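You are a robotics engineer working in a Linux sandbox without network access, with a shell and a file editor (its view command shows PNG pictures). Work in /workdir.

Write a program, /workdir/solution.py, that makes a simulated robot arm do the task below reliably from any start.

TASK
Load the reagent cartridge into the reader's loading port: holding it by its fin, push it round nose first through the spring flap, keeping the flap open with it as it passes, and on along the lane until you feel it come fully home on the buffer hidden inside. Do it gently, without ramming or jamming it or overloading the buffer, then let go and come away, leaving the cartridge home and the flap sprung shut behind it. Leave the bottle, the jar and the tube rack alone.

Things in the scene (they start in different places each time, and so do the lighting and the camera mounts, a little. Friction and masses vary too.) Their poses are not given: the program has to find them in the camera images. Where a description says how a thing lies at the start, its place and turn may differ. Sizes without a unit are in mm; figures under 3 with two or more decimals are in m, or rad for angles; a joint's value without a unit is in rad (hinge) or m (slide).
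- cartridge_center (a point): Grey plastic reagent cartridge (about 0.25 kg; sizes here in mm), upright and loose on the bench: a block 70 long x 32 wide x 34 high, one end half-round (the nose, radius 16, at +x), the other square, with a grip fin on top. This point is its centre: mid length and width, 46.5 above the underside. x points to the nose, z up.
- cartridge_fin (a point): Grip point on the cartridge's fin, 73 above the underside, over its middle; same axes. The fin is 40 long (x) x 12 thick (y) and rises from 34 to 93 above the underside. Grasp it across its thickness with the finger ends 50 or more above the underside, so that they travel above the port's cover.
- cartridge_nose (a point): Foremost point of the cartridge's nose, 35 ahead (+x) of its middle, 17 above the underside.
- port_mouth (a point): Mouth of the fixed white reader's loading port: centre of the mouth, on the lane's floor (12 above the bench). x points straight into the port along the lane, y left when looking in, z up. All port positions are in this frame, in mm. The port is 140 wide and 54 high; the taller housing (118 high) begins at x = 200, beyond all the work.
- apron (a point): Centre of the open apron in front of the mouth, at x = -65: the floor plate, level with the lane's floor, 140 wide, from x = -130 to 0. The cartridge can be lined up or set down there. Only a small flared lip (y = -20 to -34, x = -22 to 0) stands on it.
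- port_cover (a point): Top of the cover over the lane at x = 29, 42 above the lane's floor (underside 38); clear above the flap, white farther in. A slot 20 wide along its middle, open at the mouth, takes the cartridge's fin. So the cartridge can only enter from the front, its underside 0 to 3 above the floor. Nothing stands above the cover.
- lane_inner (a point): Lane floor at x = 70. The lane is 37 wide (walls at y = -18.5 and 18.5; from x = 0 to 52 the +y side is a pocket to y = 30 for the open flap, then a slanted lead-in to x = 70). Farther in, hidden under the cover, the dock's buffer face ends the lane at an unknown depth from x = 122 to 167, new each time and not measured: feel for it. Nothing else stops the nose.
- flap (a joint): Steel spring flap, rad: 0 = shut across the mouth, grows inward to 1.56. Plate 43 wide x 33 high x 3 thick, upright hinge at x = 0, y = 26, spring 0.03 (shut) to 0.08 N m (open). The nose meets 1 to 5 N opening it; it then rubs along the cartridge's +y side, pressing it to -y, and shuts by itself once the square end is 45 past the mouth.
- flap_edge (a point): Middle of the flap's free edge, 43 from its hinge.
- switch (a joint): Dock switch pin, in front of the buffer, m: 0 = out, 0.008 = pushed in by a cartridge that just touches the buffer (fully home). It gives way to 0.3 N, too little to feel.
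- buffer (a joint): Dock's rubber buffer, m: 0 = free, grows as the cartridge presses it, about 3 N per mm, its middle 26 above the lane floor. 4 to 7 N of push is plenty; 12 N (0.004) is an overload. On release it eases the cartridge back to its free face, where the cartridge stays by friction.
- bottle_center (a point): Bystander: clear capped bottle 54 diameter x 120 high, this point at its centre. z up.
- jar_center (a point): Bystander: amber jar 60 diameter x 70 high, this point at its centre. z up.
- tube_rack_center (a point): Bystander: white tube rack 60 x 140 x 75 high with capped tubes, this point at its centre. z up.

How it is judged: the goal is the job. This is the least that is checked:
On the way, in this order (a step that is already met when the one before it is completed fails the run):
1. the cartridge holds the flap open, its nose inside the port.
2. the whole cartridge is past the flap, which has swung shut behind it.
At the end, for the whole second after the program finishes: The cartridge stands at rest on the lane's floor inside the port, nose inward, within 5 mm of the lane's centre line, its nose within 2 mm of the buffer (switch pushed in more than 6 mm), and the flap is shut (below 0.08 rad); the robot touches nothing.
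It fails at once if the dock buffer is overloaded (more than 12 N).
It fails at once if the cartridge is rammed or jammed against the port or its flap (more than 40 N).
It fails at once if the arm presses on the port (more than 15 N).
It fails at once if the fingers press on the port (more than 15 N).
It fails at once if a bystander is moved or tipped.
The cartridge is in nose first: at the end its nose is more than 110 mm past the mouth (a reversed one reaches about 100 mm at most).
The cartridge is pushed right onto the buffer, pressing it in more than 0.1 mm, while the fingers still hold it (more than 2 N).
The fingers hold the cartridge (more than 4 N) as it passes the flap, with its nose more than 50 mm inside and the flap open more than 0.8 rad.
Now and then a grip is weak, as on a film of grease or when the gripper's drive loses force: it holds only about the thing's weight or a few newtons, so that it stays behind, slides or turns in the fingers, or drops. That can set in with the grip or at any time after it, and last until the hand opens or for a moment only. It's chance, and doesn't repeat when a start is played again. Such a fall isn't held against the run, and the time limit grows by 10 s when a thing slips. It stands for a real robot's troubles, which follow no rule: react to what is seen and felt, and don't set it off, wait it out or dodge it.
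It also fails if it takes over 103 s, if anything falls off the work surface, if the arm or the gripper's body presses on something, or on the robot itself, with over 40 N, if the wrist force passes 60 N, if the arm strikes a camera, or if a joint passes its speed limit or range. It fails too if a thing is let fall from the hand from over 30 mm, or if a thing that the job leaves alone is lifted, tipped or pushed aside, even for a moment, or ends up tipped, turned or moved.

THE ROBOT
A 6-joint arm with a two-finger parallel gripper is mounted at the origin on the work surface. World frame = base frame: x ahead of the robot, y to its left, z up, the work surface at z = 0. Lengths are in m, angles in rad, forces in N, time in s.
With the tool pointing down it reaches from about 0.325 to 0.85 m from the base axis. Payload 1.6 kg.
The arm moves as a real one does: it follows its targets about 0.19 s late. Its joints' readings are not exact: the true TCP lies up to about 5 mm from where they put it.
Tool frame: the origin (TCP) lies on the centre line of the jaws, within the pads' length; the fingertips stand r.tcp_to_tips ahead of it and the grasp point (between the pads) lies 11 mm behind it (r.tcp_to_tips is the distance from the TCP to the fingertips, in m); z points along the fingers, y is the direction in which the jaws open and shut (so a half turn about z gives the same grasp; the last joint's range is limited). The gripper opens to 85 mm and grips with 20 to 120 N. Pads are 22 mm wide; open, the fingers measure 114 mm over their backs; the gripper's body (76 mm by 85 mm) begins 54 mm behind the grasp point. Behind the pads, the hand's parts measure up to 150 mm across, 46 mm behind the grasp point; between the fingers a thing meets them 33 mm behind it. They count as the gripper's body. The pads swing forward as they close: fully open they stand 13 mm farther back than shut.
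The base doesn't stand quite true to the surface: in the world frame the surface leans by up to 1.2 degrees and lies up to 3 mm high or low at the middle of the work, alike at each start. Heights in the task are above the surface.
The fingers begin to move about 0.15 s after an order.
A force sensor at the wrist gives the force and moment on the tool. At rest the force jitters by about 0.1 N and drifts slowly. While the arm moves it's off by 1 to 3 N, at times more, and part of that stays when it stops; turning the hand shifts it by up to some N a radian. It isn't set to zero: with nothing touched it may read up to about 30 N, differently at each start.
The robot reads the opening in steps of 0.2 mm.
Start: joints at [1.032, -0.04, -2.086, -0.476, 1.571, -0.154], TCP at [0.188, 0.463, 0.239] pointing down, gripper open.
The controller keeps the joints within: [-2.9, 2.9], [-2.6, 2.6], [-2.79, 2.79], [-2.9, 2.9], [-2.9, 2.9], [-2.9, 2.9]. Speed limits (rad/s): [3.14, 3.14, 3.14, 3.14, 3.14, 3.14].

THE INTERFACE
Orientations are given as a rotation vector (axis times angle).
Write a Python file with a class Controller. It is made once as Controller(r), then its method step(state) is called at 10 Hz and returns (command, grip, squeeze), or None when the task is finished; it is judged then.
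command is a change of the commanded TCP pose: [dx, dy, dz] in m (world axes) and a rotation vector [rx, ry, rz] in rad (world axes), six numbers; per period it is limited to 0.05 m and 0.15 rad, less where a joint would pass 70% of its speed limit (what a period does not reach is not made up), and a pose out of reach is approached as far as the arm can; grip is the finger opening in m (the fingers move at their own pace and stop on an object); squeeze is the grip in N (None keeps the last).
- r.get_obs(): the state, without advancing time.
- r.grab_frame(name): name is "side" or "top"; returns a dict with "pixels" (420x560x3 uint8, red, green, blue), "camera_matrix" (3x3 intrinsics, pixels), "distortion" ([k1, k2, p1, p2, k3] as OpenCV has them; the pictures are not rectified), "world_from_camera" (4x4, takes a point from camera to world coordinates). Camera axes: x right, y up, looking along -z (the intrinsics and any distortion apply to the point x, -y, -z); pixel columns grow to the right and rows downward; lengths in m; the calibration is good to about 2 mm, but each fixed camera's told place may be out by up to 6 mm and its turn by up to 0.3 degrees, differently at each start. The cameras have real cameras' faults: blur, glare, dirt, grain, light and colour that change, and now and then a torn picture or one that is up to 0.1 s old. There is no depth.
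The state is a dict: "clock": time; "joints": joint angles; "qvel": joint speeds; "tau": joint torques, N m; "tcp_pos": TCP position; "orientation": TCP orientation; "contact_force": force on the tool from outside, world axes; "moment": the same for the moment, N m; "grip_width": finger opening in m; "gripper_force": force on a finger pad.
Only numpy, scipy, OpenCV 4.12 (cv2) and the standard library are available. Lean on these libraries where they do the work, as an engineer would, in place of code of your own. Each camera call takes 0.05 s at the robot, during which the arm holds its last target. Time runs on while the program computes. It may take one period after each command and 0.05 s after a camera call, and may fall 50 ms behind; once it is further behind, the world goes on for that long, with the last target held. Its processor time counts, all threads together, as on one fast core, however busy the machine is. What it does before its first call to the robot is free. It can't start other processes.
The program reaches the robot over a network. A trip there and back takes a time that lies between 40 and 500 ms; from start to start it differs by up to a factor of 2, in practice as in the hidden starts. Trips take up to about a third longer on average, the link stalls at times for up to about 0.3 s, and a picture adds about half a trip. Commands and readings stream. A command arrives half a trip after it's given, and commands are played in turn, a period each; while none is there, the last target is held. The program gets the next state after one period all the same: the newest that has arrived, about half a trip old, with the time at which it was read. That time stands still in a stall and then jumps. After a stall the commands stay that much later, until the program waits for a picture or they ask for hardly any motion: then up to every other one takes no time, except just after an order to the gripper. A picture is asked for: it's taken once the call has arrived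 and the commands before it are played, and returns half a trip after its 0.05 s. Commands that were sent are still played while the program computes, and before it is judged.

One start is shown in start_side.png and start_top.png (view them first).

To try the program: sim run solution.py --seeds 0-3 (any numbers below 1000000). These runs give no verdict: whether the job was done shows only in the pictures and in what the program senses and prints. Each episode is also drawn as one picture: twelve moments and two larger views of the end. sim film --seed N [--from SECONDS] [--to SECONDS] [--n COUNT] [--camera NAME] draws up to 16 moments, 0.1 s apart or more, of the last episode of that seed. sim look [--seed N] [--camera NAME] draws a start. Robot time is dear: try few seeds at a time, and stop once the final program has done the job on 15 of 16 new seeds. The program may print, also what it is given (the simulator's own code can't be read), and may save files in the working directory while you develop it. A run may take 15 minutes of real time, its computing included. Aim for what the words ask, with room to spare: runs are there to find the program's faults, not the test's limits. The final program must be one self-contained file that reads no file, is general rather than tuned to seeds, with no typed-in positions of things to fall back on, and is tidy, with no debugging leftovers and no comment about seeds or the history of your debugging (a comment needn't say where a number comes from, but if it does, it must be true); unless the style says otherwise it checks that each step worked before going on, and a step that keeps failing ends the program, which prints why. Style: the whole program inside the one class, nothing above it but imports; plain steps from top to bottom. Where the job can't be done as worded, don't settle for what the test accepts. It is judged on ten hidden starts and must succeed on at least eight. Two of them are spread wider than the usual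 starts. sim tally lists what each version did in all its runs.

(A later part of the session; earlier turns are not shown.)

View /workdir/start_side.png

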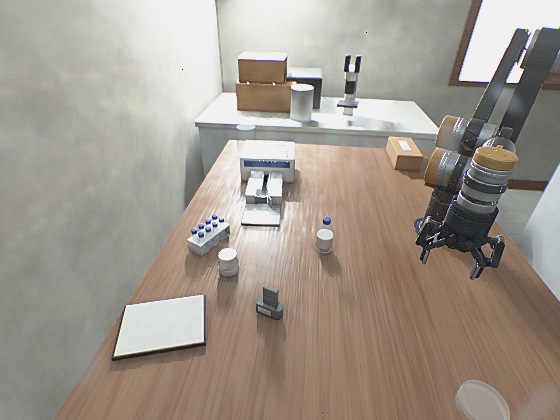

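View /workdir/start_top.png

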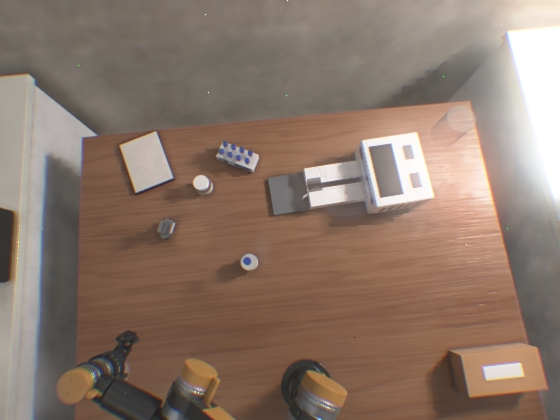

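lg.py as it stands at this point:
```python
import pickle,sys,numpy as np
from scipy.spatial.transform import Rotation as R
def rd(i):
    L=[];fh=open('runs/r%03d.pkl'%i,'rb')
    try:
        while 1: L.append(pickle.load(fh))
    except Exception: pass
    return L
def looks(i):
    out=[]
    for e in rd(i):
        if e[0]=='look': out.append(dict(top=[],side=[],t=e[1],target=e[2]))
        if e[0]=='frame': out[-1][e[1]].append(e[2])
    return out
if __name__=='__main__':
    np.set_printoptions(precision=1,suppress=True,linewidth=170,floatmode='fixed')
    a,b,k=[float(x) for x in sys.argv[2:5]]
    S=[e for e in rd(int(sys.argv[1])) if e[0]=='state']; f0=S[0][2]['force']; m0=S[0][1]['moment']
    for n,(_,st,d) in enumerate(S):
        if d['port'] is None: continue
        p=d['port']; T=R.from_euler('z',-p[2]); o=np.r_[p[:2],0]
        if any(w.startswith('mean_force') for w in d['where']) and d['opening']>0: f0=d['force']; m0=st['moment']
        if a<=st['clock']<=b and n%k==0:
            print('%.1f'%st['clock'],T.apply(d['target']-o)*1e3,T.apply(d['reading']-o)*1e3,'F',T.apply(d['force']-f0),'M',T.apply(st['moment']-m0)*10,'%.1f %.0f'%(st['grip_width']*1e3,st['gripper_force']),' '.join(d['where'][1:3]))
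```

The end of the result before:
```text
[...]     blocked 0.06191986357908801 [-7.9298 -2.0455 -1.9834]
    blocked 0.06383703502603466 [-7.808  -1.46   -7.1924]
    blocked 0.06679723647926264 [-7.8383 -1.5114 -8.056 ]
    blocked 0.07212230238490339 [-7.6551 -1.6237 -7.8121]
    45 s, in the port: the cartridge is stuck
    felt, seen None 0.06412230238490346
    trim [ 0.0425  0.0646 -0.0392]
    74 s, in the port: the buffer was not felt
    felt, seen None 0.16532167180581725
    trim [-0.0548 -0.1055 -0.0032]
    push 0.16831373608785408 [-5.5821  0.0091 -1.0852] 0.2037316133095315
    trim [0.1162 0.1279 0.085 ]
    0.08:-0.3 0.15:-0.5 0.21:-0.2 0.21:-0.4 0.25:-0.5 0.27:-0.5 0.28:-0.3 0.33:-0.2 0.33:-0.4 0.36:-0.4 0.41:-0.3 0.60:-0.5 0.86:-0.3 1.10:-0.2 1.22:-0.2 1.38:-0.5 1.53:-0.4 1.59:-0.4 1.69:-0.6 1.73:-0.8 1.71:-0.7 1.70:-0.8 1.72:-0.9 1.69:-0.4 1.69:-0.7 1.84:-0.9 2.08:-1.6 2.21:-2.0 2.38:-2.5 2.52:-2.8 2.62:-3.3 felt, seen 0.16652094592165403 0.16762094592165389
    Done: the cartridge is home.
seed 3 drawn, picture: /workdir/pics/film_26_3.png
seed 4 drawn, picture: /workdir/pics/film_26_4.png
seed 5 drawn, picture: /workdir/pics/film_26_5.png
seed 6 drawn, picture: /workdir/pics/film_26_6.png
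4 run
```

```bash
cd /workdir; python3 lg.py 7 24 80 3 | cut -c1-140; sim film --seed 6 --from 33 --to 47 --n 8 --camera side
```

```text
24.6 [-69.4  -0.1  82.5] [-69.8  -0.2  82.3] F [ 0.1 -0.3 -2.7] M [-0.4 -0.0  0.2] 11.5 31 line_up:168 move:347
24.9 [-64.6  -1.3  82.5] [-69.8  -0.1  82.4] F [ 0.0 -0.0 -2.5] M [-0.3 -0.0  0.1] 11.5 31 line_up:168 move:347
25.2 [-61.5  -1.7  82.5] [-69.7   0.1  82.8] F [-0.3  0.1 -2.1] M [-0.3  0.2  0.1] 11.5 30 push_through_flap:190
25.5 [-57.6  -1.7  82.5] [-65.8  -0.1  83.4] F [-0.5  0.1 -0.1] M [0.1 1.2 0.1] 11.5 30 push_through_flap:190
25.8 [-53.7  -1.7  82.5] [-62.8  -1.1  83.1] F [-1.5  0.3  2.3] M [ 0.4  2.2 -0.1] 11.5 31 push_through_flap:190
26.0 [-49.8  -1.7  82.6] [-59.6  -1.5  82.7] F [-1.4 -0.0  2.4] M [-0.1  2.2  0.1] 11.5 31 push_through_flap:190
26.4 [-46.4  -1.7  82.6] [-54.4  -1.7  82.5] F [-1.5 -0.1  2.4] M [-0.5  2.3 -0.1] 11.5 31 push_through_flap:190
26.7 [-44.0  -1.7  82.6] [-50.3  -1.7  82.5] F [-1.4 -0.1  2.4] M [-0.3  2.4 -0.1] 11.5 31 push_through_flap:190
27.0 [-41.6  -1.7  82.7] [-46.8  -1.8  82.5] F [-1.4  0.1  2.1] M [-0.3  2.2  0.0] 11.5 31 push_through_flap:190
27.3 [-39.2  -1.7  82.7] [-44.3  -1.8  82.5] F [-1.0 -0.1  1.7] M [-0.3  1.9 -0.1] 11.5 31 push_through_flap:190
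27.6 [-36.8  -1.7  82.7] [-42.1  -1.8  82.5] F [-0.9  0.2  0.5] M [-0.3  1.5 -0.0] 11.5 31 push_through_flap:190
27.9 [-34.4  -1.7  82.7] [-39.5  -1.9  82.5] F [-0.6 -0.1 -0.5] M [-0.2  1.0  0.1] 11.5 31 push_through_flap:190
28.2 [-32.0  -1.7  82.7] [-37.2  -1.9  82.5] F [-0.6  0.0 -1.0] M [-0.2  0.8  0.1] 11.5 31 push_through_flap:190
28.5 [-29.6  -1.7  82.7] [-34.8  -1.9  82.5] F [-0.4  0.1 -1.9] M [-0.0  0.5  0.0] 11.5 31 push_through_flap:190
28.8 [-27.2  -1.7  82.7] [-32.8  -1.8  82.7] F [-2.1 -0.6  0.7] M [-1.6  3.5 -0.2] 11.5 31 push_through_flap:190
29.1 [-24.8  -1.7  82.7] [-30.0  -1.7  82.7] F [-2.3 -0.4  1.0] M [-0.7  3.7  0.2] 11.5 31 push_through_flap:190
29.4 [-22.4  -1.7  82.7] [-27.8  -1.8  82.7] F [-2.2 -0.3  0.9] M [-0.1  3.7  0.2] 11.5 32 push_through_flap:190
29.7 [-20.0  -1.7  82.7] [-25.3  -1.8  82.7] F [-1.8  0.0  0.8] M [0.6 3.6 0.1] 11.5 32 push_through_flap:190
30.0 [-17.6  -1.7  82.7] [-22.8  -1.8  82.7] F [-2.1  0.1  1.2] M [1.3 3.7 0.3] 11.5 32 push_through_flap:190
30.3 [-15.2  -1.7  82.7] [-20.4  -1.9  82.7] F [-1.7  0.6  0.9] M [2.1 3.5 0.3] 11.5 32 push_through_flap:190
30.6 [-12.8  -1.7  82.7] [-18.1  -1.9  82.6] F [-2.9 -0.3  1.8] M [0.1 5.6 0.2] 11.5 32 push_through_flap:190
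30.8 [-10.4  -1.7  82.7] [-16.2  -2.0  82.6] F [-3.3  0.0  1.6] M [-0.2  6.1  0.2] 11.5 32 push_through_flap:190
31.2 [-8.0 -1.7 82.7] [-13.4  -1.9  82.7] F [-3.1 -0.6  0.4] M [-1.0  6.0  0.2] 11.5 32 push_through_flap:190
31.5 [-5.6 -1.7 82.7] [-11.1  -1.8  82.7] F [-3.1 -1.1  0.2] M [-1.9  6.6  0.2] 11.5 32 push_through_flap:190
31.8 [-2.2 -1.7 82.7] [-9.0 -1.8 82.7] F [-3.4 -1.5  0.7] M [-2.7  7.3  0.2] 11.5 32 push_through_flap:190
32.1 [ 1.7 -1.7 82.8] [-6.3 -1.8 82.7] F [-3.7 -1.8  1.5] M [-3.8  7.6  0.1] 11.5 32 push_through_flap:190
32.4 [ 5.6 -1.7 82.8] [-3.3 -1.8 82.7] F [-3.8 -2.3  1.9] M [-4.7  7.7  0.1] 11.5 32 push_through_flap:190
32.7 [ 9.5 -1.7 82.8] [ 0.7 -1.8 82.6] F [-3.4 -2.8  1.4] M [-5.6  7.2  0.1] 11.5 32 push_through_flap:190
33.0 [13.4 -1.7 82.8] [ 4.5 -1.8 82.7] F [-3.8 -2.9  1.6] M [-6.0  6.3 -0.0] 11.5 32 push_through_flap:190
33.3 [17.3 -1.7 82.8] [ 8.2 -1.9 82.6] F [-2.8 -2.9  1.2] M [-6.0  5.4  0.1] 11.5 32 push_through_flap:190
33.6 [21.2 -1.7 82.8] [12.4 -1.9 82.6] F [-2.1 -2.7  0.5] M [-5.7  4.3  0.0] 11.5 32 push_through_flap:190
33.9 [25.1 -1.7 82.8] [16.4 -1.9 82.6] F [-2.1 -2.5 -0.1] M [-5.5  3.6  0.1] 11.5 32 push_through_flap:190
34.2 [29.0 -1.7 82.8] [20.1 -1.9 82.6] F [-1.2 -2.4 -1.2] M [-4.9  2.7  0.1] 11.5 32 push_through_flap:190
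34.5 [32.9 -1.7 82.8] [24.1 -1.8 82.7] F [-1.3 -2.2 -1.8] M [-4.6  2.3  0.0] 11.5 32 push_through_flap:190
34.8 [36.8 -1.7 82.8] [27.3 -1.9 82.5] F [-4.0 -2.1 -2.2] M [-4.5  6.5  0.2] 11.5 32 push_through_flap:190
35.1 [34.9 -1.7 82.8] [29.8 -1.8 82.5] F [-9.9 -2.0 -1.5] M [-5.0 14.8  0.2] 11.5 32 push_through_flap:182 move:347
35.4 [24.3 -1.7 82.8] [31.4 -1.7 82.4] F [-16.1  -2.6  -0.1] M [-6.0 24.3  0.3] 11.5 32 push_through_flap:182 move:347
35.7 [21.1 -1.7 82.8] [32.7 -1.6 82.3] F [-15.1  -2.0  -1.0] M [-5.0 21.5  0.6] 11.5 32 push_through_flap:186 move:347
36.0 [21.1 -1.7 82.8] [31.2 -1.6 82.4] F [ 1.1 -2.5 -2.1] M [-4.7 -4.3 -0.2] 11.5 32 push_through_flap:187 pause:351
36.3 [21.1 -1.7 82.8] [22.7 -1.7 82.5] F [ 0.3 -2.6 -0.6] M [-5.0 -1.9 -0.1] 11.5 32 push_through_flap:187 pause:351
36.6 [23.7 -1.7 82.8] [21.2 -1.9 82.6] F [ 0.1 -2.5 -1.2] M [-5.2 -1.5 -0.1] 11.5 32 push_through_flap:190
36.9 [27.6 -1.7 82.8] [21.1 -1.9 82.6] F [ 0.0 -2.4 -1.8] M [-5.3 -1.0 -0.1] 11.5 32 push_through_flap:190
37.2 [31.5 -1.7 82.8] [21.3 -1.8 82.6] F [-0.8 -2.6 -0.8] M [-5.9  1.3 -0.1] 11.5 32 push_through_flap:190
37.5 [35.4 -1.7 82.8] [25.9 -2.2 82.6] F [-2.2 -1.9 -3.8] M [-4.2  4.0  0.1] 11.5 31 push_through_flap:190
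37.8 [39.3 -1.7 82.8] [30.0 -2.2 82.5] F [-6.5 -1.7 -6.9] M [-4.3  9.3  0.2] 11.5 31 push_through_flap:190
38.1 [33.2 -1.7 82.8] [33.1 -2.3 82.4] F [-10.6  -1.5  -6.7] M [-3.7 14.8  0.2] 11.5 31 push_through_flap:182 move:347
38.4 [24.0 -1.7 82.8] [35.4 -2.1 82.3] F [-12.4  -1.8  -6.5] M [-4.3 16.4  0.3] 11.5 31 push_through_flap:182 move:347
38.7 [23.0 -1.7 82.8] [35.2 -2.2 82.4] F [-1.6 -0.1 -7.8] M [-0.2 -0.5  0.1] 11.5 31 push_through_flap:186 move:347
39.0 [23.0 -1.7 82.8] [26.5 -1.3 82.7] F [-0.3 -2.2 -3.3] M [-4.9 -0.4  0.0] 11.5 31 push_through_flap:187 pause:351
39.3 [23.0 -1.7 82.8] [23.3 -1.6 82.8] F [-0.1 -2.3 -3.0] M [-5.1 -0.0 -0.1] 11.5 31 push_through_flap:187 pause:351
39.6 [26.9 -1.7 82.8] [23.1 -1.7 82.7] F [-0.5 -2.5 -3.0] M [-5.0 -0.0 -0.1] 11.5 31 push_through_flap:190
39.9 [30.8 -1.7 82.8] [23.1 -1.7 82.7] F [-0.2 -2.4 -3.0] M [-5.0  0.1 -0.1] 11.5 31 push_through_flap:190
40.2 [34.7 -1.7 82.8] [24.3 -1.7 82.7] F [-1.1 -2.0 -2.8] M [-4.5  1.9  0.1] 11.5 31 push_through_flap:190
40.5 [38.6 -1.7 82.8] [29.3 -2.4 82.6] F [-3.1 -1.7 -7.3] M [-4.1  4.4  0.1] 11.5 31 push_through_flap:190
40.8 [42.5 -1.7 82.7] [32.7 -2.2 82.4] F [-6.5 -2.0 -8.4] M [-4.1  8.4  0.2] 11.5 31 push_through_flap:190
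41.1 [36.3 -1.7 82.7] [36.1 -2.2 82.3] F [-9.9 -1.7 -8.2] M [-3.9 12.8  0.2] 11.5 31 push_through_flap:182 move:347
41.4 [27.0 -1.7 82.7] [39.5 -2.1 82.3] F [-7.2 -1.7 -8.3] M [-4.1  8.2  0.1] 11.5 31 push_through_flap:182 move:347
41.7 [26.0 -1.7 82.7] [39.8 -2.2 82.3] F [-2.3 -0.8 -9.0] M [-1.9  0.0  0.2] 11.5 30 push_through_flap:186 move:347
42.0 [26.0 -1.7 82.7] [31.4 -1.2 82.6] F [ 0.4 -2.0 -4.7] M [-4.4 -1.3 -0.1] 11.5 31 push_through_flap:187 pause:351
42.3 [26.0 -1.7 82.7] [26.4 -1.5 82.8] F [-0.4 -2.2 -2.9] M [-4.8 -0.1 -0.1] 11.5 31 push_through_flap:187 pause:351
42.6 [29.9 -1.7 82.7] [26.1 -1.6 82.7] F [-0.2 -2.3 -3.0] M [-4.7  0.0 -0.0] 11.5 31 push_through_flap:190
42.9 [33.8 -1.7 82.7] [26.0 -1.7 82.7] F [-0.3 -2.0 -2.8] M [-4.5  0.3 -0.0] 11.5 31 push_through_flap:190
43.2 [37.7 -1.7 82.7] [26.7 -1.7 82.7] F [-1.1 -2.1 -3.1] M [-4.5  1.3  0.0] 11.5 31 push_through_flap:190
43.5 [41.6 -1.7 82.7] [31.7 -2.4 82.5] F [-2.3 -1.3 -7.1] M [-3.8  2.9  0.0] 11.5 31 push_through_flap:190
43.8 [45.5 -1.7 82.6] [35.9 -2.1 82.4] F [-4.9 -2.0 -7.7] M [-4.5  5.6  0.0] 11.5 31 push_through_flap:190
44.1 [47.0 -1.7 82.5] [39.3 -2.0 82.3] F [-7.6 -1.7 -7.8] M [-4.2  8.7  0.2] 11.5 31 push_through_flap:182 move:347
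44.4 [37.6 -1.7 82.5] [42.6 -2.0 82.2] F [-6.8 -1.7 -8.3] M [-4.2  7.1  0.2] 11.5 31 push_through_flap:182 move:347
44.7 [31.3 -1.7 82.5] [47.1 -2.0 82.3] F [-3.9 -1.7 -8.9] M [-4.6  3.0  0.1] 11.5 30 push_through_flap:182 move:347
45.0 [31.3 -1.7 82.5] [44.8 -1.7 82.4] F [ 1.3 -2.3 -7.4] M [-4.9 -6.0  0.1] 11.5 31 let_go:315 open_hand:309
45.3 [31.3 -1.7 82.5] [33.8 -1.3 82.6] F [ 0.2 -1.7 -4.9] M [-4.1 -1.9 -0.2] 11.5 31 let_go:315 open_hand:309
45.6 [31.3 -1.7 88.0] [31.1 -0.5 83.7] F [-0.2 -0.0 -0.2] M [ 0.1 -0.1  0.1] 38.0 0 let_go:316 move:347
45.9 [ 31.3  -1.7 137.2] [31.4 -1.1 83.3] F [-0.2 -0.1 -0.2] M [ 0.2 -0.0  0.0] 38.0 0 let_go:316 move:347
46.2 [ 31.3  -1.7 170.0] [31.1 -2.3 83.8] F [-0.1  0.3 -0.7] M [ 0.1 -0.0 -0.1] 38.0 0 let_go:316 move:347
47.7 [ 31.3  -1.7 164.0] [ 31.3  -1.8 169.9] F [-0.0  0.0 -0.4] M [ 0.1 -0.1  0.2] 38.0 0 grip_in_lane:232 come_over:281
48.0 [ 31.3  -1.7 122.0] [ 31.3  -1.8 169.9] F [ 0.0  0.0 -0.2] M [ 0.1 -0.0  0.2] 38.0 0 grip_in_lane:232 come_over:281
48.3 [ 31.3  -1.7 112.2] [ 31.7  -0.5 164.2] F [ 0.5 -0.5  0.2] M [-0.0 -0.1  0.0] 38.0 0 grip_in_lane:232 come_over:282
48.6 [31.3 -1.7 98.5] [ 31.1  -1.1 129.8] F [-0.1  0.2 -0.6] M [0.1 0.0 0.1] 38.0 0 grip_in_lane:232 come_over:282
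48.9 [31.3 -1.7 84.7] [ 30.9  -1.3 114.0] F [ 0.2 -0.3 -0.2] M [0.1 0.2 0.1] 38.0 0 grip_in_lane:232 come_over:282
49.2 [31.3 -1.7 81.0] [31.2 -1.6 99.0] F [ 0.1  0.2 -0.1] M [-0.0  0.0  0.1] 38.0 0 grip_in_lane:232 come_over:283
49.5 [31.3 -1.7 81.0] [31.4 -1.8 85.9] F [-0.1 -0.2  0.0] M [0.1 0.0 0.1] 38.0 0 grip_in_lane:232 come_over:283
49.8 [31.3 -1.7 81.0] [31.4 -1.7 81.3] F [-0.1 -0.2 -0.2] M [ 0.1 -0.0  0.0] 38.0 0 grip_in_lane:232 come_over:283
50.1 [31.3 -1.7 81.0] [31.4 -1.7 81.0] F [0.0 0.0 0.0] M [0.0 0.0 0.0] 38.0 0 grip_in_lane:233 grip:286
50.4 [31.3 -1.7 81.0] [31.4 -1.7 81.0] F [ 0.1  0.1 -0.2] M [-0.2 -0.0 -0.0] 38.0 0 grip_in_lane:233 grip:289
50.7 [31.3 -1.7 81.0] [31.4 -1.8 80.9] F [-0.2  0.1  0.2] M [ 0.0 -0.0 -0.1] 38.0 0 grip_in_lane:233 grip:289
51.0 [31.3 -1.7 81.0] [31.3 -1.8 80.9] F [-0.2  0.1  0.0] M [ 0.0 -0.0 -0.0] 23.4 0 grip_in_lane:233 grip:289
51.3 [31.3 -1.7 82.5] [30.8 -2.1 80.5] F [-0.7 -1.9 -0.7] M [-4.7  1.1 -0.0] 11.5 34 grip_in_lane:234 hover:258
51.6 [35.2 -1.7 82.5] [30.8 -2.1 80.5] F [-0.7 -1.9 -0.8] M [-4.4  1.1 -0.2] 11.5 34 push_through_flap:190
51.9 [39.1 -1.7 82.5] [30.8 -2.6 80.5] F [-0.7 -1.1 -1.1] M [-2.8  0.8 -0.1] 11.5 34 push_through_flap:190
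52.2 [43.0 -1.7 82.5] [34.2 -2.1 81.8] F [-0.8 -1.6 -2.8] M [-3.9  0.9 -0.1] 11.5 34 push_through_flap:190
52.5 [46.9 -1.7 82.5] [40.1 -2.0 82.4] F [-0.1 -1.7 -3.1] M [-4.3  0.3 -0.0] 11.5 34 push_through_flap:190
52.8 [50.8 -1.7 82.5] [42.9 -1.6 82.9] F [-0.5 -1.5 -2.6] M [-4.3  0.4 -0.0] 11.5 34 push_through_flap:190
53.1 [54.7 -1.7 82.5] [46.4 -1.5 83.1] F [-0.2 -1.5 -2.7] M [-4.3  0.4  0.0] 11.5 34 push_through_flap:190
53.4 [58.6 -1.7 82.5] [50.5 -1.7 82.5] F [-0.5 -1.6 -2.6] M [-4.2  0.4  0.2] 11.5 34 push_through_flap:190
53.7 [62.5 -1.7 82.5] [54.4 -1.7 82.4] F [-0.3 -1.8 -2.2] M [-4.2  0.3  0.4] 11.5 34 push_through_flap:190
54.0 [66.4 -1.7 82.5] [58.2 -1.7 82.4] F [-0.4 -1.5 -2.8] M [-4.2  0.3  0.4] 11.5 34 push_through_flap:190
54.3 [70.3 -1.7 82.5] [62.1 -1.7 82.4] F [-0.4 -1.7 -3.0] M [-4.2  0.5  0.3] 11.5 34 push_through_flap:190
54.6 [74.2 -1.7 82.5] [66.1 -1.7 82.4] F [-0.5 -1.7 -2.9] M [-4.2  0.5  0.3] 11.5 34 push_through_flap:190
54.9 [78.1 -1.7 82.5] [70.0 -1.7 82.4] F [-0.7 -2.0 -2.5] M [-4.3  0.4  0.5] 11.5 34 push_through_flap:190
55.2 [82.0 -1.7 82.5] [73.9 -1.7 82.4] F [-0.1 -1.6 -2.6] M [-4.2  0.4  0.5] 11.5 34 push_through_flap:190
55.5 [83.3 -1.7 82.5] [77.3 -1.7 82.4] F [-0.4 -1.7 -2.8] M [-4.3  0.4  0.6] 11.5 34 push_through_flap:191 pause:351
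55.8 [83.3 -1.7 82.5] [81.3 -1.7 82.4] F [-0.5 -1.4 -2.8] M [-4.3  0.4  0.7] 11.5 34 push_through_flap:191 pause:351
56.1 [83.3 -1.7 82.5] [83.2 -1.7 82.4] F [-0.3 -1.8 -2.6] M [-4.2  0.4  0.8] 11.5 34 push_through_flap:191 pause:351
56.4 [84.1 -1.7 82.5] [83.3 -1.7 82.4] F [-0.6 -1.8 -2.7] M [-4.2  0.5  0.8] 11.5 34 push_onto_buffer:203
56.7 [85.3 -1.7 82.5] [83.3 -1.7 82.4] F [-0.3 -1.9 -2.6] M [-4.2  0.4  0.6] 11.5 34 push_onto_buffer:203
57.0 [86.2 -1.8 82.5] [83.8 -1.7 82.4] F [-0.3 -1.7 -2.8] M [-4.1  0.4  0.7] 11.5 34 push_onto_buffer:203
57.3 [87.4 -1.8 82.5] [85.0 -1.8 82.4] F [-0.5 -1.7 -2.9] M [-4.2  0.4  0.8] 11.5 34 push_onto_buffer:203
57.6 [88.4 -1.8 82.5] [86.0 -1.8 82.4] F [-0.3 -1.6 -2.9] M [-4.1  0.4  0.9] 11.5 34 push_onto_buffer:203
57.9 [89.5 -1.9 82.5] [87.1 -1.8 82.4] F [-0.4 -1.5 -3.0] M [-4.2  0.5  0.7] 11.5 34 push_onto_buffer:203
58.2 [90.6 -1.9 82.5] [88.2 -1.9 82.4] F [-0.3 -1.9 -2.6] M [-4.2  0.5  0.8] 11.5 34 push_onto_buffer:203
58.5 [91.5 -1.9 82.5] [89.1 -1.9 82.4] F [-0.6 -1.8 -2.8] M [-4.3  0.5  0.7] 11.5 34 push_onto_buffer:203
58.8 [92.7 -2.0 82.5] [90.3 -1.9 82.4] F [-0.5 -1.7 -2.9] M [-4.3  0.4  0.8] 11.5 34 push_onto_buffer:203
59.1 [93.8 -2.0 82.5] [91.4 -1.6 82.7] F [ 0.2  0.1 -2.7] M [-0.1 -0.3 -0.0] 11.5 34 push_onto_buffer:203
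59.4 [94.7 -2.0 82.5] [92.4 -1.9 82.5] F [-0.4  0.0 -2.6] M [-0.1 -0.4 -0.2] 11.5 34 push_onto_buffer:203
59.7 [95.8 -2.0 82.5] [93.4 -2.0 82.4] F [-0.2  0.1 -2.8] M [-0.0 -0.3 -0.0] 11.5 34 push_onto_buffer:203
60.0 [96.8 -2.0 82.5] [94.4 -2.0 82.4] F [-0.2  0.2 -2.6] M [ 0.0 -0.3 -0.1] 11.5 34 push_onto_buffer:203
60.3 [97.9 -2.0 82.5] [95.5 -2.0 82.4] F [-0.1  0.2 -2.7] M [-0.0 -0.4 -0.1] 11.5 34 push_onto_buffer:203
60.6 [99.0 -2.0 82.5] [96.6 -2.0 82.4] F [-0.4  0.3 -2.6] M [-0.1 -0.4 -0.0] 11.5 34 push_onto_buffer:203
60.9 [100.0  -2.0  82.5] [97.6 -2.0 82.4] F [-0.4  0.1 -2.7] M [-0.1 -0.3 -0.0] 11.5 34 push_onto_buffer:203
61.2 [101.0  -2.0  82.5] [98.7 -2.0 82.4] F [-0.3  0.3 -2.8] M [ 0.0 -0.4 -0.1] 11.5 34 push_onto_buffer:203
61.5 [102.1  -2.0  82.5] [99.7 -2.0 82.4] F [-0.3 -0.1 -2.5] M [-0.1 -0.4  0.1] 11.5 34 push_onto_buffer:203
61.8 [103.2  -2.0  82.5] [100.8  -2.0  82.4] F [-0.3  0.1 -2.5] M [-0.0 -0.3 -0.1] 11.5 34 push_onto_buffer:203
62.1 [104.2  -2.0  82.5] [101.9  -2.0  82.4] F [-0.2 -0.1 -2.8] M [-0.0 -0.4 -0.0] 11.5 34 push_onto_buffer:203
62.4 [105.3  -2.0  82.5] [102.9  -2.0  82.4] F [-0.3  0.0 -2.7] M [-0.1 -0.4 -0.0] 11.5 34 push_onto_buffer:203
62.7 [106.3  -2.0  82.5] [103.9  -2.0  82.4] F [-0.2  0.2 -3.0] M [ 0.0 -0.4 -0.1] 11.5 34 push_onto_buffer:203
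63.0 [107.5  -2.0  82.5] [105.1  -2.0  82.4] F [-0.2  0.1 -2.7] M [ 0.0 -0.3 -0.2] 11.5 34 push_onto_buffer:203
63.3 [108.5  -2.0  82.5] [106.1  -2.0  82.4] F [-0.1  0.1 -2.7] M [-0.1 -0.5 -0.0] 11.5 34 push_onto_buffer:203
63.6 [109.6  -2.0  82.5] [107.2  -2.0  82.4] F [ 0.0  0.3 -2.7] M [-0.1 -0.4 -0.1] 11.5 34 push_onto_buffer:203
63.9 [110.6  -2.0  82.5] [108.2  -2.0  82.4] F [-0.1  0.2 -2.6] M [-0.1 -0.4 -0.1] 11.5 34 push_onto_buffer:203
64.2 [111.7  -2.0  82.5] [109.3  -2.0  82.4] F [-0.1 -0.0 -2.6] M [-0.1 -0.4 -0.1] 11.5 34 push_onto_buffer:203
64.5 [112.8  -2.0  82.5] [110.4  -2.0  82.4] F [-0.3  0.0 -2.8] M [-0.1 -0.5  0.1] 11.5 34 push_onto_buffer:203
64.8 [113.8  -2.0  82.5] [111.4  -2.0  82.4] F [-0.1 -0.4 -2.6] M [-0.2 -0.4  0.0] 11.5 34 push_onto_buffer:203
65.1 [114.9  -2.0  82.5] [112.5  -2.0  82.4] F [-0.1 -0.2 -2.7] M [-0.1 -0.4 -0.1] 11.5 34 push_onto_buffer:203
65.4 [115.9  -2.0  82.5] [113.5  -2.0  82.4] F [-0.1  0.2 -2.7] M [ 0.0 -0.4  0.1] 11.5 34 push_onto_buffer:203
65.7 [117.1  -2.0  82.5] [114.7  -2.0  82.4] F [ 0.0  0.0 -2.9] M [-0.1 -0.4 -0.1] 11.5 34 push_onto_buffer:203
66.0 [118.1  -2.0  82.5] [115.7  -2.0  82.4] F [ 0.1 -0.0 -2.6] M [-0.1 -0.3 -0.0] 11.5 34 push_onto_buffer:203
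66.3 [119.1  -2.0  82.5] [116.7  -2.0  82.4] F [-0.1 -0.2 -2.7] M [-0.1 -0.4 -0.1] 11.5 34 push_onto_buffer:203
66.6 [120.2  -2.0  82.5] [117.8  -2.0  82.4] F [-0.1 -0.1 -2.6] M [-0.0 -0.4 -0.0] 11.5 34 push_onto_buffer:203
66.9 [121.2  -2.0  82.5] [118.8  -2.0  82.4] F [ 0.0  0.0 -2.6] M [-0.1 -0.3  0.0] 11.5 34 push_onto_buffer:203
67.2 [122.4  -2.0  82.5] [120.0  -2.0  82.4] F [-0.1 -0.0 -2.5] M [-0.1 -0.4 -0.0] 11.5 34 push_onto_buffer:203
67.5 [123.4  -2.0  82.5] [121.0  -2.0  82.4] F [-0.2  0.1 -2.8] M [ 0.0 -0.3 -0.1] 11.5 34 push_onto_buffer:203
67.8 [124.5  -2.0  82.5] [122.1  -2.0  82.4] F [-0.2  0.3 -2.7] M [-0.1 -0.3 -0.2] 11.5 34 push_onto_buffer:203
68.1 [125.5  -2.0  82.5] [123.1  -2.0  82.4] F [-0.2  0.0 -2.6] M [-0.1 -0.3 -0.2] 11.5 34 push_onto_buffer:203
68.4 [126.6  -2.0  82.5] [124.2  -2.0  82.4] F [-0.4  0.1 -2.6] M [-0.0 -0.3 -0.1] 11.5 34 push_onto_buffer:203
68.5 [127.1  -2.0  82.5] [124.7  -2.0  82.4] F [-0.4 -0.0 -2.9] M [-0.2 -0.3 -0.1] 11.5 34 push_onto_buffer:203
69.0 [128.3  -2.0  82.5] [126.1  -2.0  82.4] F [-0.2 -0.0 -2.7] M [-0.1 -0.3 -0.1] 11.5 34 push_onto_buffer:203
69.3 [129.3  -2.0  82.5] [126.9  -2.0  82.4] F [-0.1  0.1 -2.7] M [-0.1 -0.3 -0.1] 11.5 34 push_onto_buffer:203
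69.6 [130.3  -2.0  82.5] [127.9  -2.0  82.4] F [-0.1 -0.0 -2.7] M [-0.1 -0.4  0.0] 11.5 34 push_onto_buffer:203
69.9 [131.5  -2.0  82.5] [129.1  -2.0  82.4] F [-0.2 -0.1 -2.7] M [-0.1 -0.5 -0.1] 11.5 34 push_onto_buffer:203
70.2 [132.4  -2.0  82.5] [130.0  -2.0  82.4] F [-0.2 -0.1 -2.4] M [-0.1 -0.3  0.0] 11.5 34 push_onto_buffer:203
70.5 [133.6  -2.0  82.5] [131.2  -2.0  82.4] F [-0.2 -0.2 -2.6] M [-0.2 -0.4 -0.1] 11.5 34 push_onto_buffer:203
70.8 [134.6  -2.0  82.5] [132.2  -2.0  82.4] F [-0.0 -0.3 -2.6] M [-0.1 -0.4 -0.1] 11.5 34 push_onto_buffer:203
71.1 [135.6  -2.0  82.5] [133.3  -2.0  82.4] F [-0.1 -0.1 -2.7] M [-0.1 -0.4  0.0] 11.5 34 push_onto_buffer:203
71.4 [136.7  -2.0  82.5] [134.3  -2.0  82.4] F [-0.1 -0.1 -2.6] M [-0.1 -0.3 -0.1] 11.5 34 push_onto_buffer:203
71.7 [137.6  -2.0  82.5] [135.2  -2.0  82.4] F [-0.2 -0.1 -2.8] M [-0.1 -0.3 -0.1] 11.5 34 push_onto_buffer:203
72.0 [138.8  -2.0  82.5] [136.5  -2.0  82.4] F [-0.1  0.0 -2.7] M [-0.0 -0.3 -0.0] 11.5 34 push_onto_buffer:203
72.3 [139.8  -2.0  82.5] [137.4  -2.0  82.4] F [-0.2 -0.1 -2.7] M [-0.0 -0.3 -0.1] 11.5 34 push_onto_buffer:203
72.6 [140.9  -2.0  82.5] [138.5  -2.0  82.4] F [-0.2 -0.0 -2.7] M [-0.0 -0.2  0.0] 11.5 34 push_onto_buffer:203
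72.9 [142.0  -2.0  82.5] [139.6  -2.0  82.4] F [-0.3 -0.2 -2.7] M [ 0.0 -0.1 -0.1] 11.5 34 push_onto_buffer:203
73.2 [143.0  -2.0  82.5] [140.6  -2.0  82.4] F [-0.5  0.0 -2.7] M [-0.0 -0.0 -0.0] 11.5 34 push_onto_buffer:203
73.5 [144.1  -2.0  82.5] [141.7  -2.0  82.4] F [-0.5  0.1 -2.8] M [-0.1  0.2 -0.1] 11.5 34 push_onto_buffer:203
73.8 [145.1  -2.0  82.5] [142.7  -2.0  82.4] F [-0.4  0.1 -2.7] M [-0.1  0.2 -0.1] 11.5 34 push_onto_buffer:203
74.0 [146.0  -2.0  82.5] [143.6  -1.9  82.4] F [-0.4 -0.0 -2.9] M [-0.1  0.3 -0.0] 11.5 34 push_onto_buffer:203
74.4 [146.5  -2.0  82.5] [144.6  -1.9  82.4] F [-0.4 -0.0 -2.8] M [-0.1  0.3 -0.1] 11.5 34 let_go:315 open_hand:309
74.7 [146.5  -2.0  82.5] [145.0  -1.8  82.3] F [-0.7 -0.1 -2.7] M [-0.4  0.9 -0.1] 11.5 34 let_go:315 open_hand:309
75.0 [146.5  -2.0  82.5] [146.2  -1.6  82.7] F [-0.3  0.2  0.4] M [ 0.2  0.1 -0.1] 18.5 0 let_go:315 open_hand:309
75.3 [146.5  -2.0 115.3] [148.3  -2.2  82.8] F [-0.1 -0.1  0.1] M [ 0.0  0.1 -0.0] 38.0 0 let_go:316 move:347
75.6 [146.5  -2.0 164.5] [147.3  -2.0  82.7] F [0.1 0.0 0.2] M [ 0.1 -0.1 -0.1] 38.0 0 let_go:316 move:347
77.0 [132.5  -2.0 170.0] [146.5  -2.0 169.8] F [-0.3 -0.0 -0.0] M [ 0.0 -0.0 -0.1] 38.0 0 grip_in_lane:232 come_over:280
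77.3 [132.5  -2.0 134.0] [146.5  -2.0 169.9] F [-0.0  0.0 -0.2] M [ 0.0 -0.1 -0.1] 38.0 0 grip_in_lane:232 come_over:281
77.6 [132.5  -2.0 114.8] [133.8  -1.0 169.0] F [0.1 0.0 0.4] M [-0.2  0.1 -0.1] 38.0 0 grip_in_lane:232 come_over:282
77.9 [132.5  -2.0 103.5] [131.8  -1.2 137.5] F [-0.7  0.7 -0.2] M [-0.0  0.1 -0.1] 38.0 0 grip_in_lane:232 come_over:282
78.2 [132.5  -2.0  88.5] [132.5  -1.8 116.6] F [ 0.3  0.1 -0.2] M [-0.1 -0.1  0.0] 38.0 0 grip_in_lane:232 come_over:282
78.5 [132.5  -2.0  81.0] [132.6  -1.9 104.7] F [ 0.1 -0.2 -0.0] M [-0.1  0.0 -0.0] 38.0 0 grip_in_lane:232 come_over:282
78.8 [132.5  -2.0  81.0] [132.4  -2.0  90.4] F [-0.3  0.0 -0.2] M [-0.0  0.1 -0.1] 38.0 0 grip_in_lane:232 come_over:283
79.1 [132.5  -2.0  81.0] [132.4  -2.0  81.9] F [-0.2  0.1 -0.1] M [-0.0  0.0 -0.0] 38.0 0 grip_in_lane:232 come_over:283
79.4 [132.5  -2.0  81.0] [132.4  -1.9  81.0] F [-0.0 -0.0  0.3] M [-0.1  0.1 -0.1] 38.0 0 grip_in_lane:232 come_over:283
79.7 [132.5  -2.0  81.0] [132.4  -1.9  80.9] F [0.0 0.0 0.0] M [0.0 0.0 0.0] 38.0 0 grip_in_lane:233 grip:286
80.0 [132.5  -2.0  81.0] [132.4  -2.0  80.9] F [ 0.1  0.1 -0.2] M [-0.2 -0.0 -0.1] 38.0 0 grip_in_lane:233 grip:289
picture: /workdir/pics/part_1_6.png
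```

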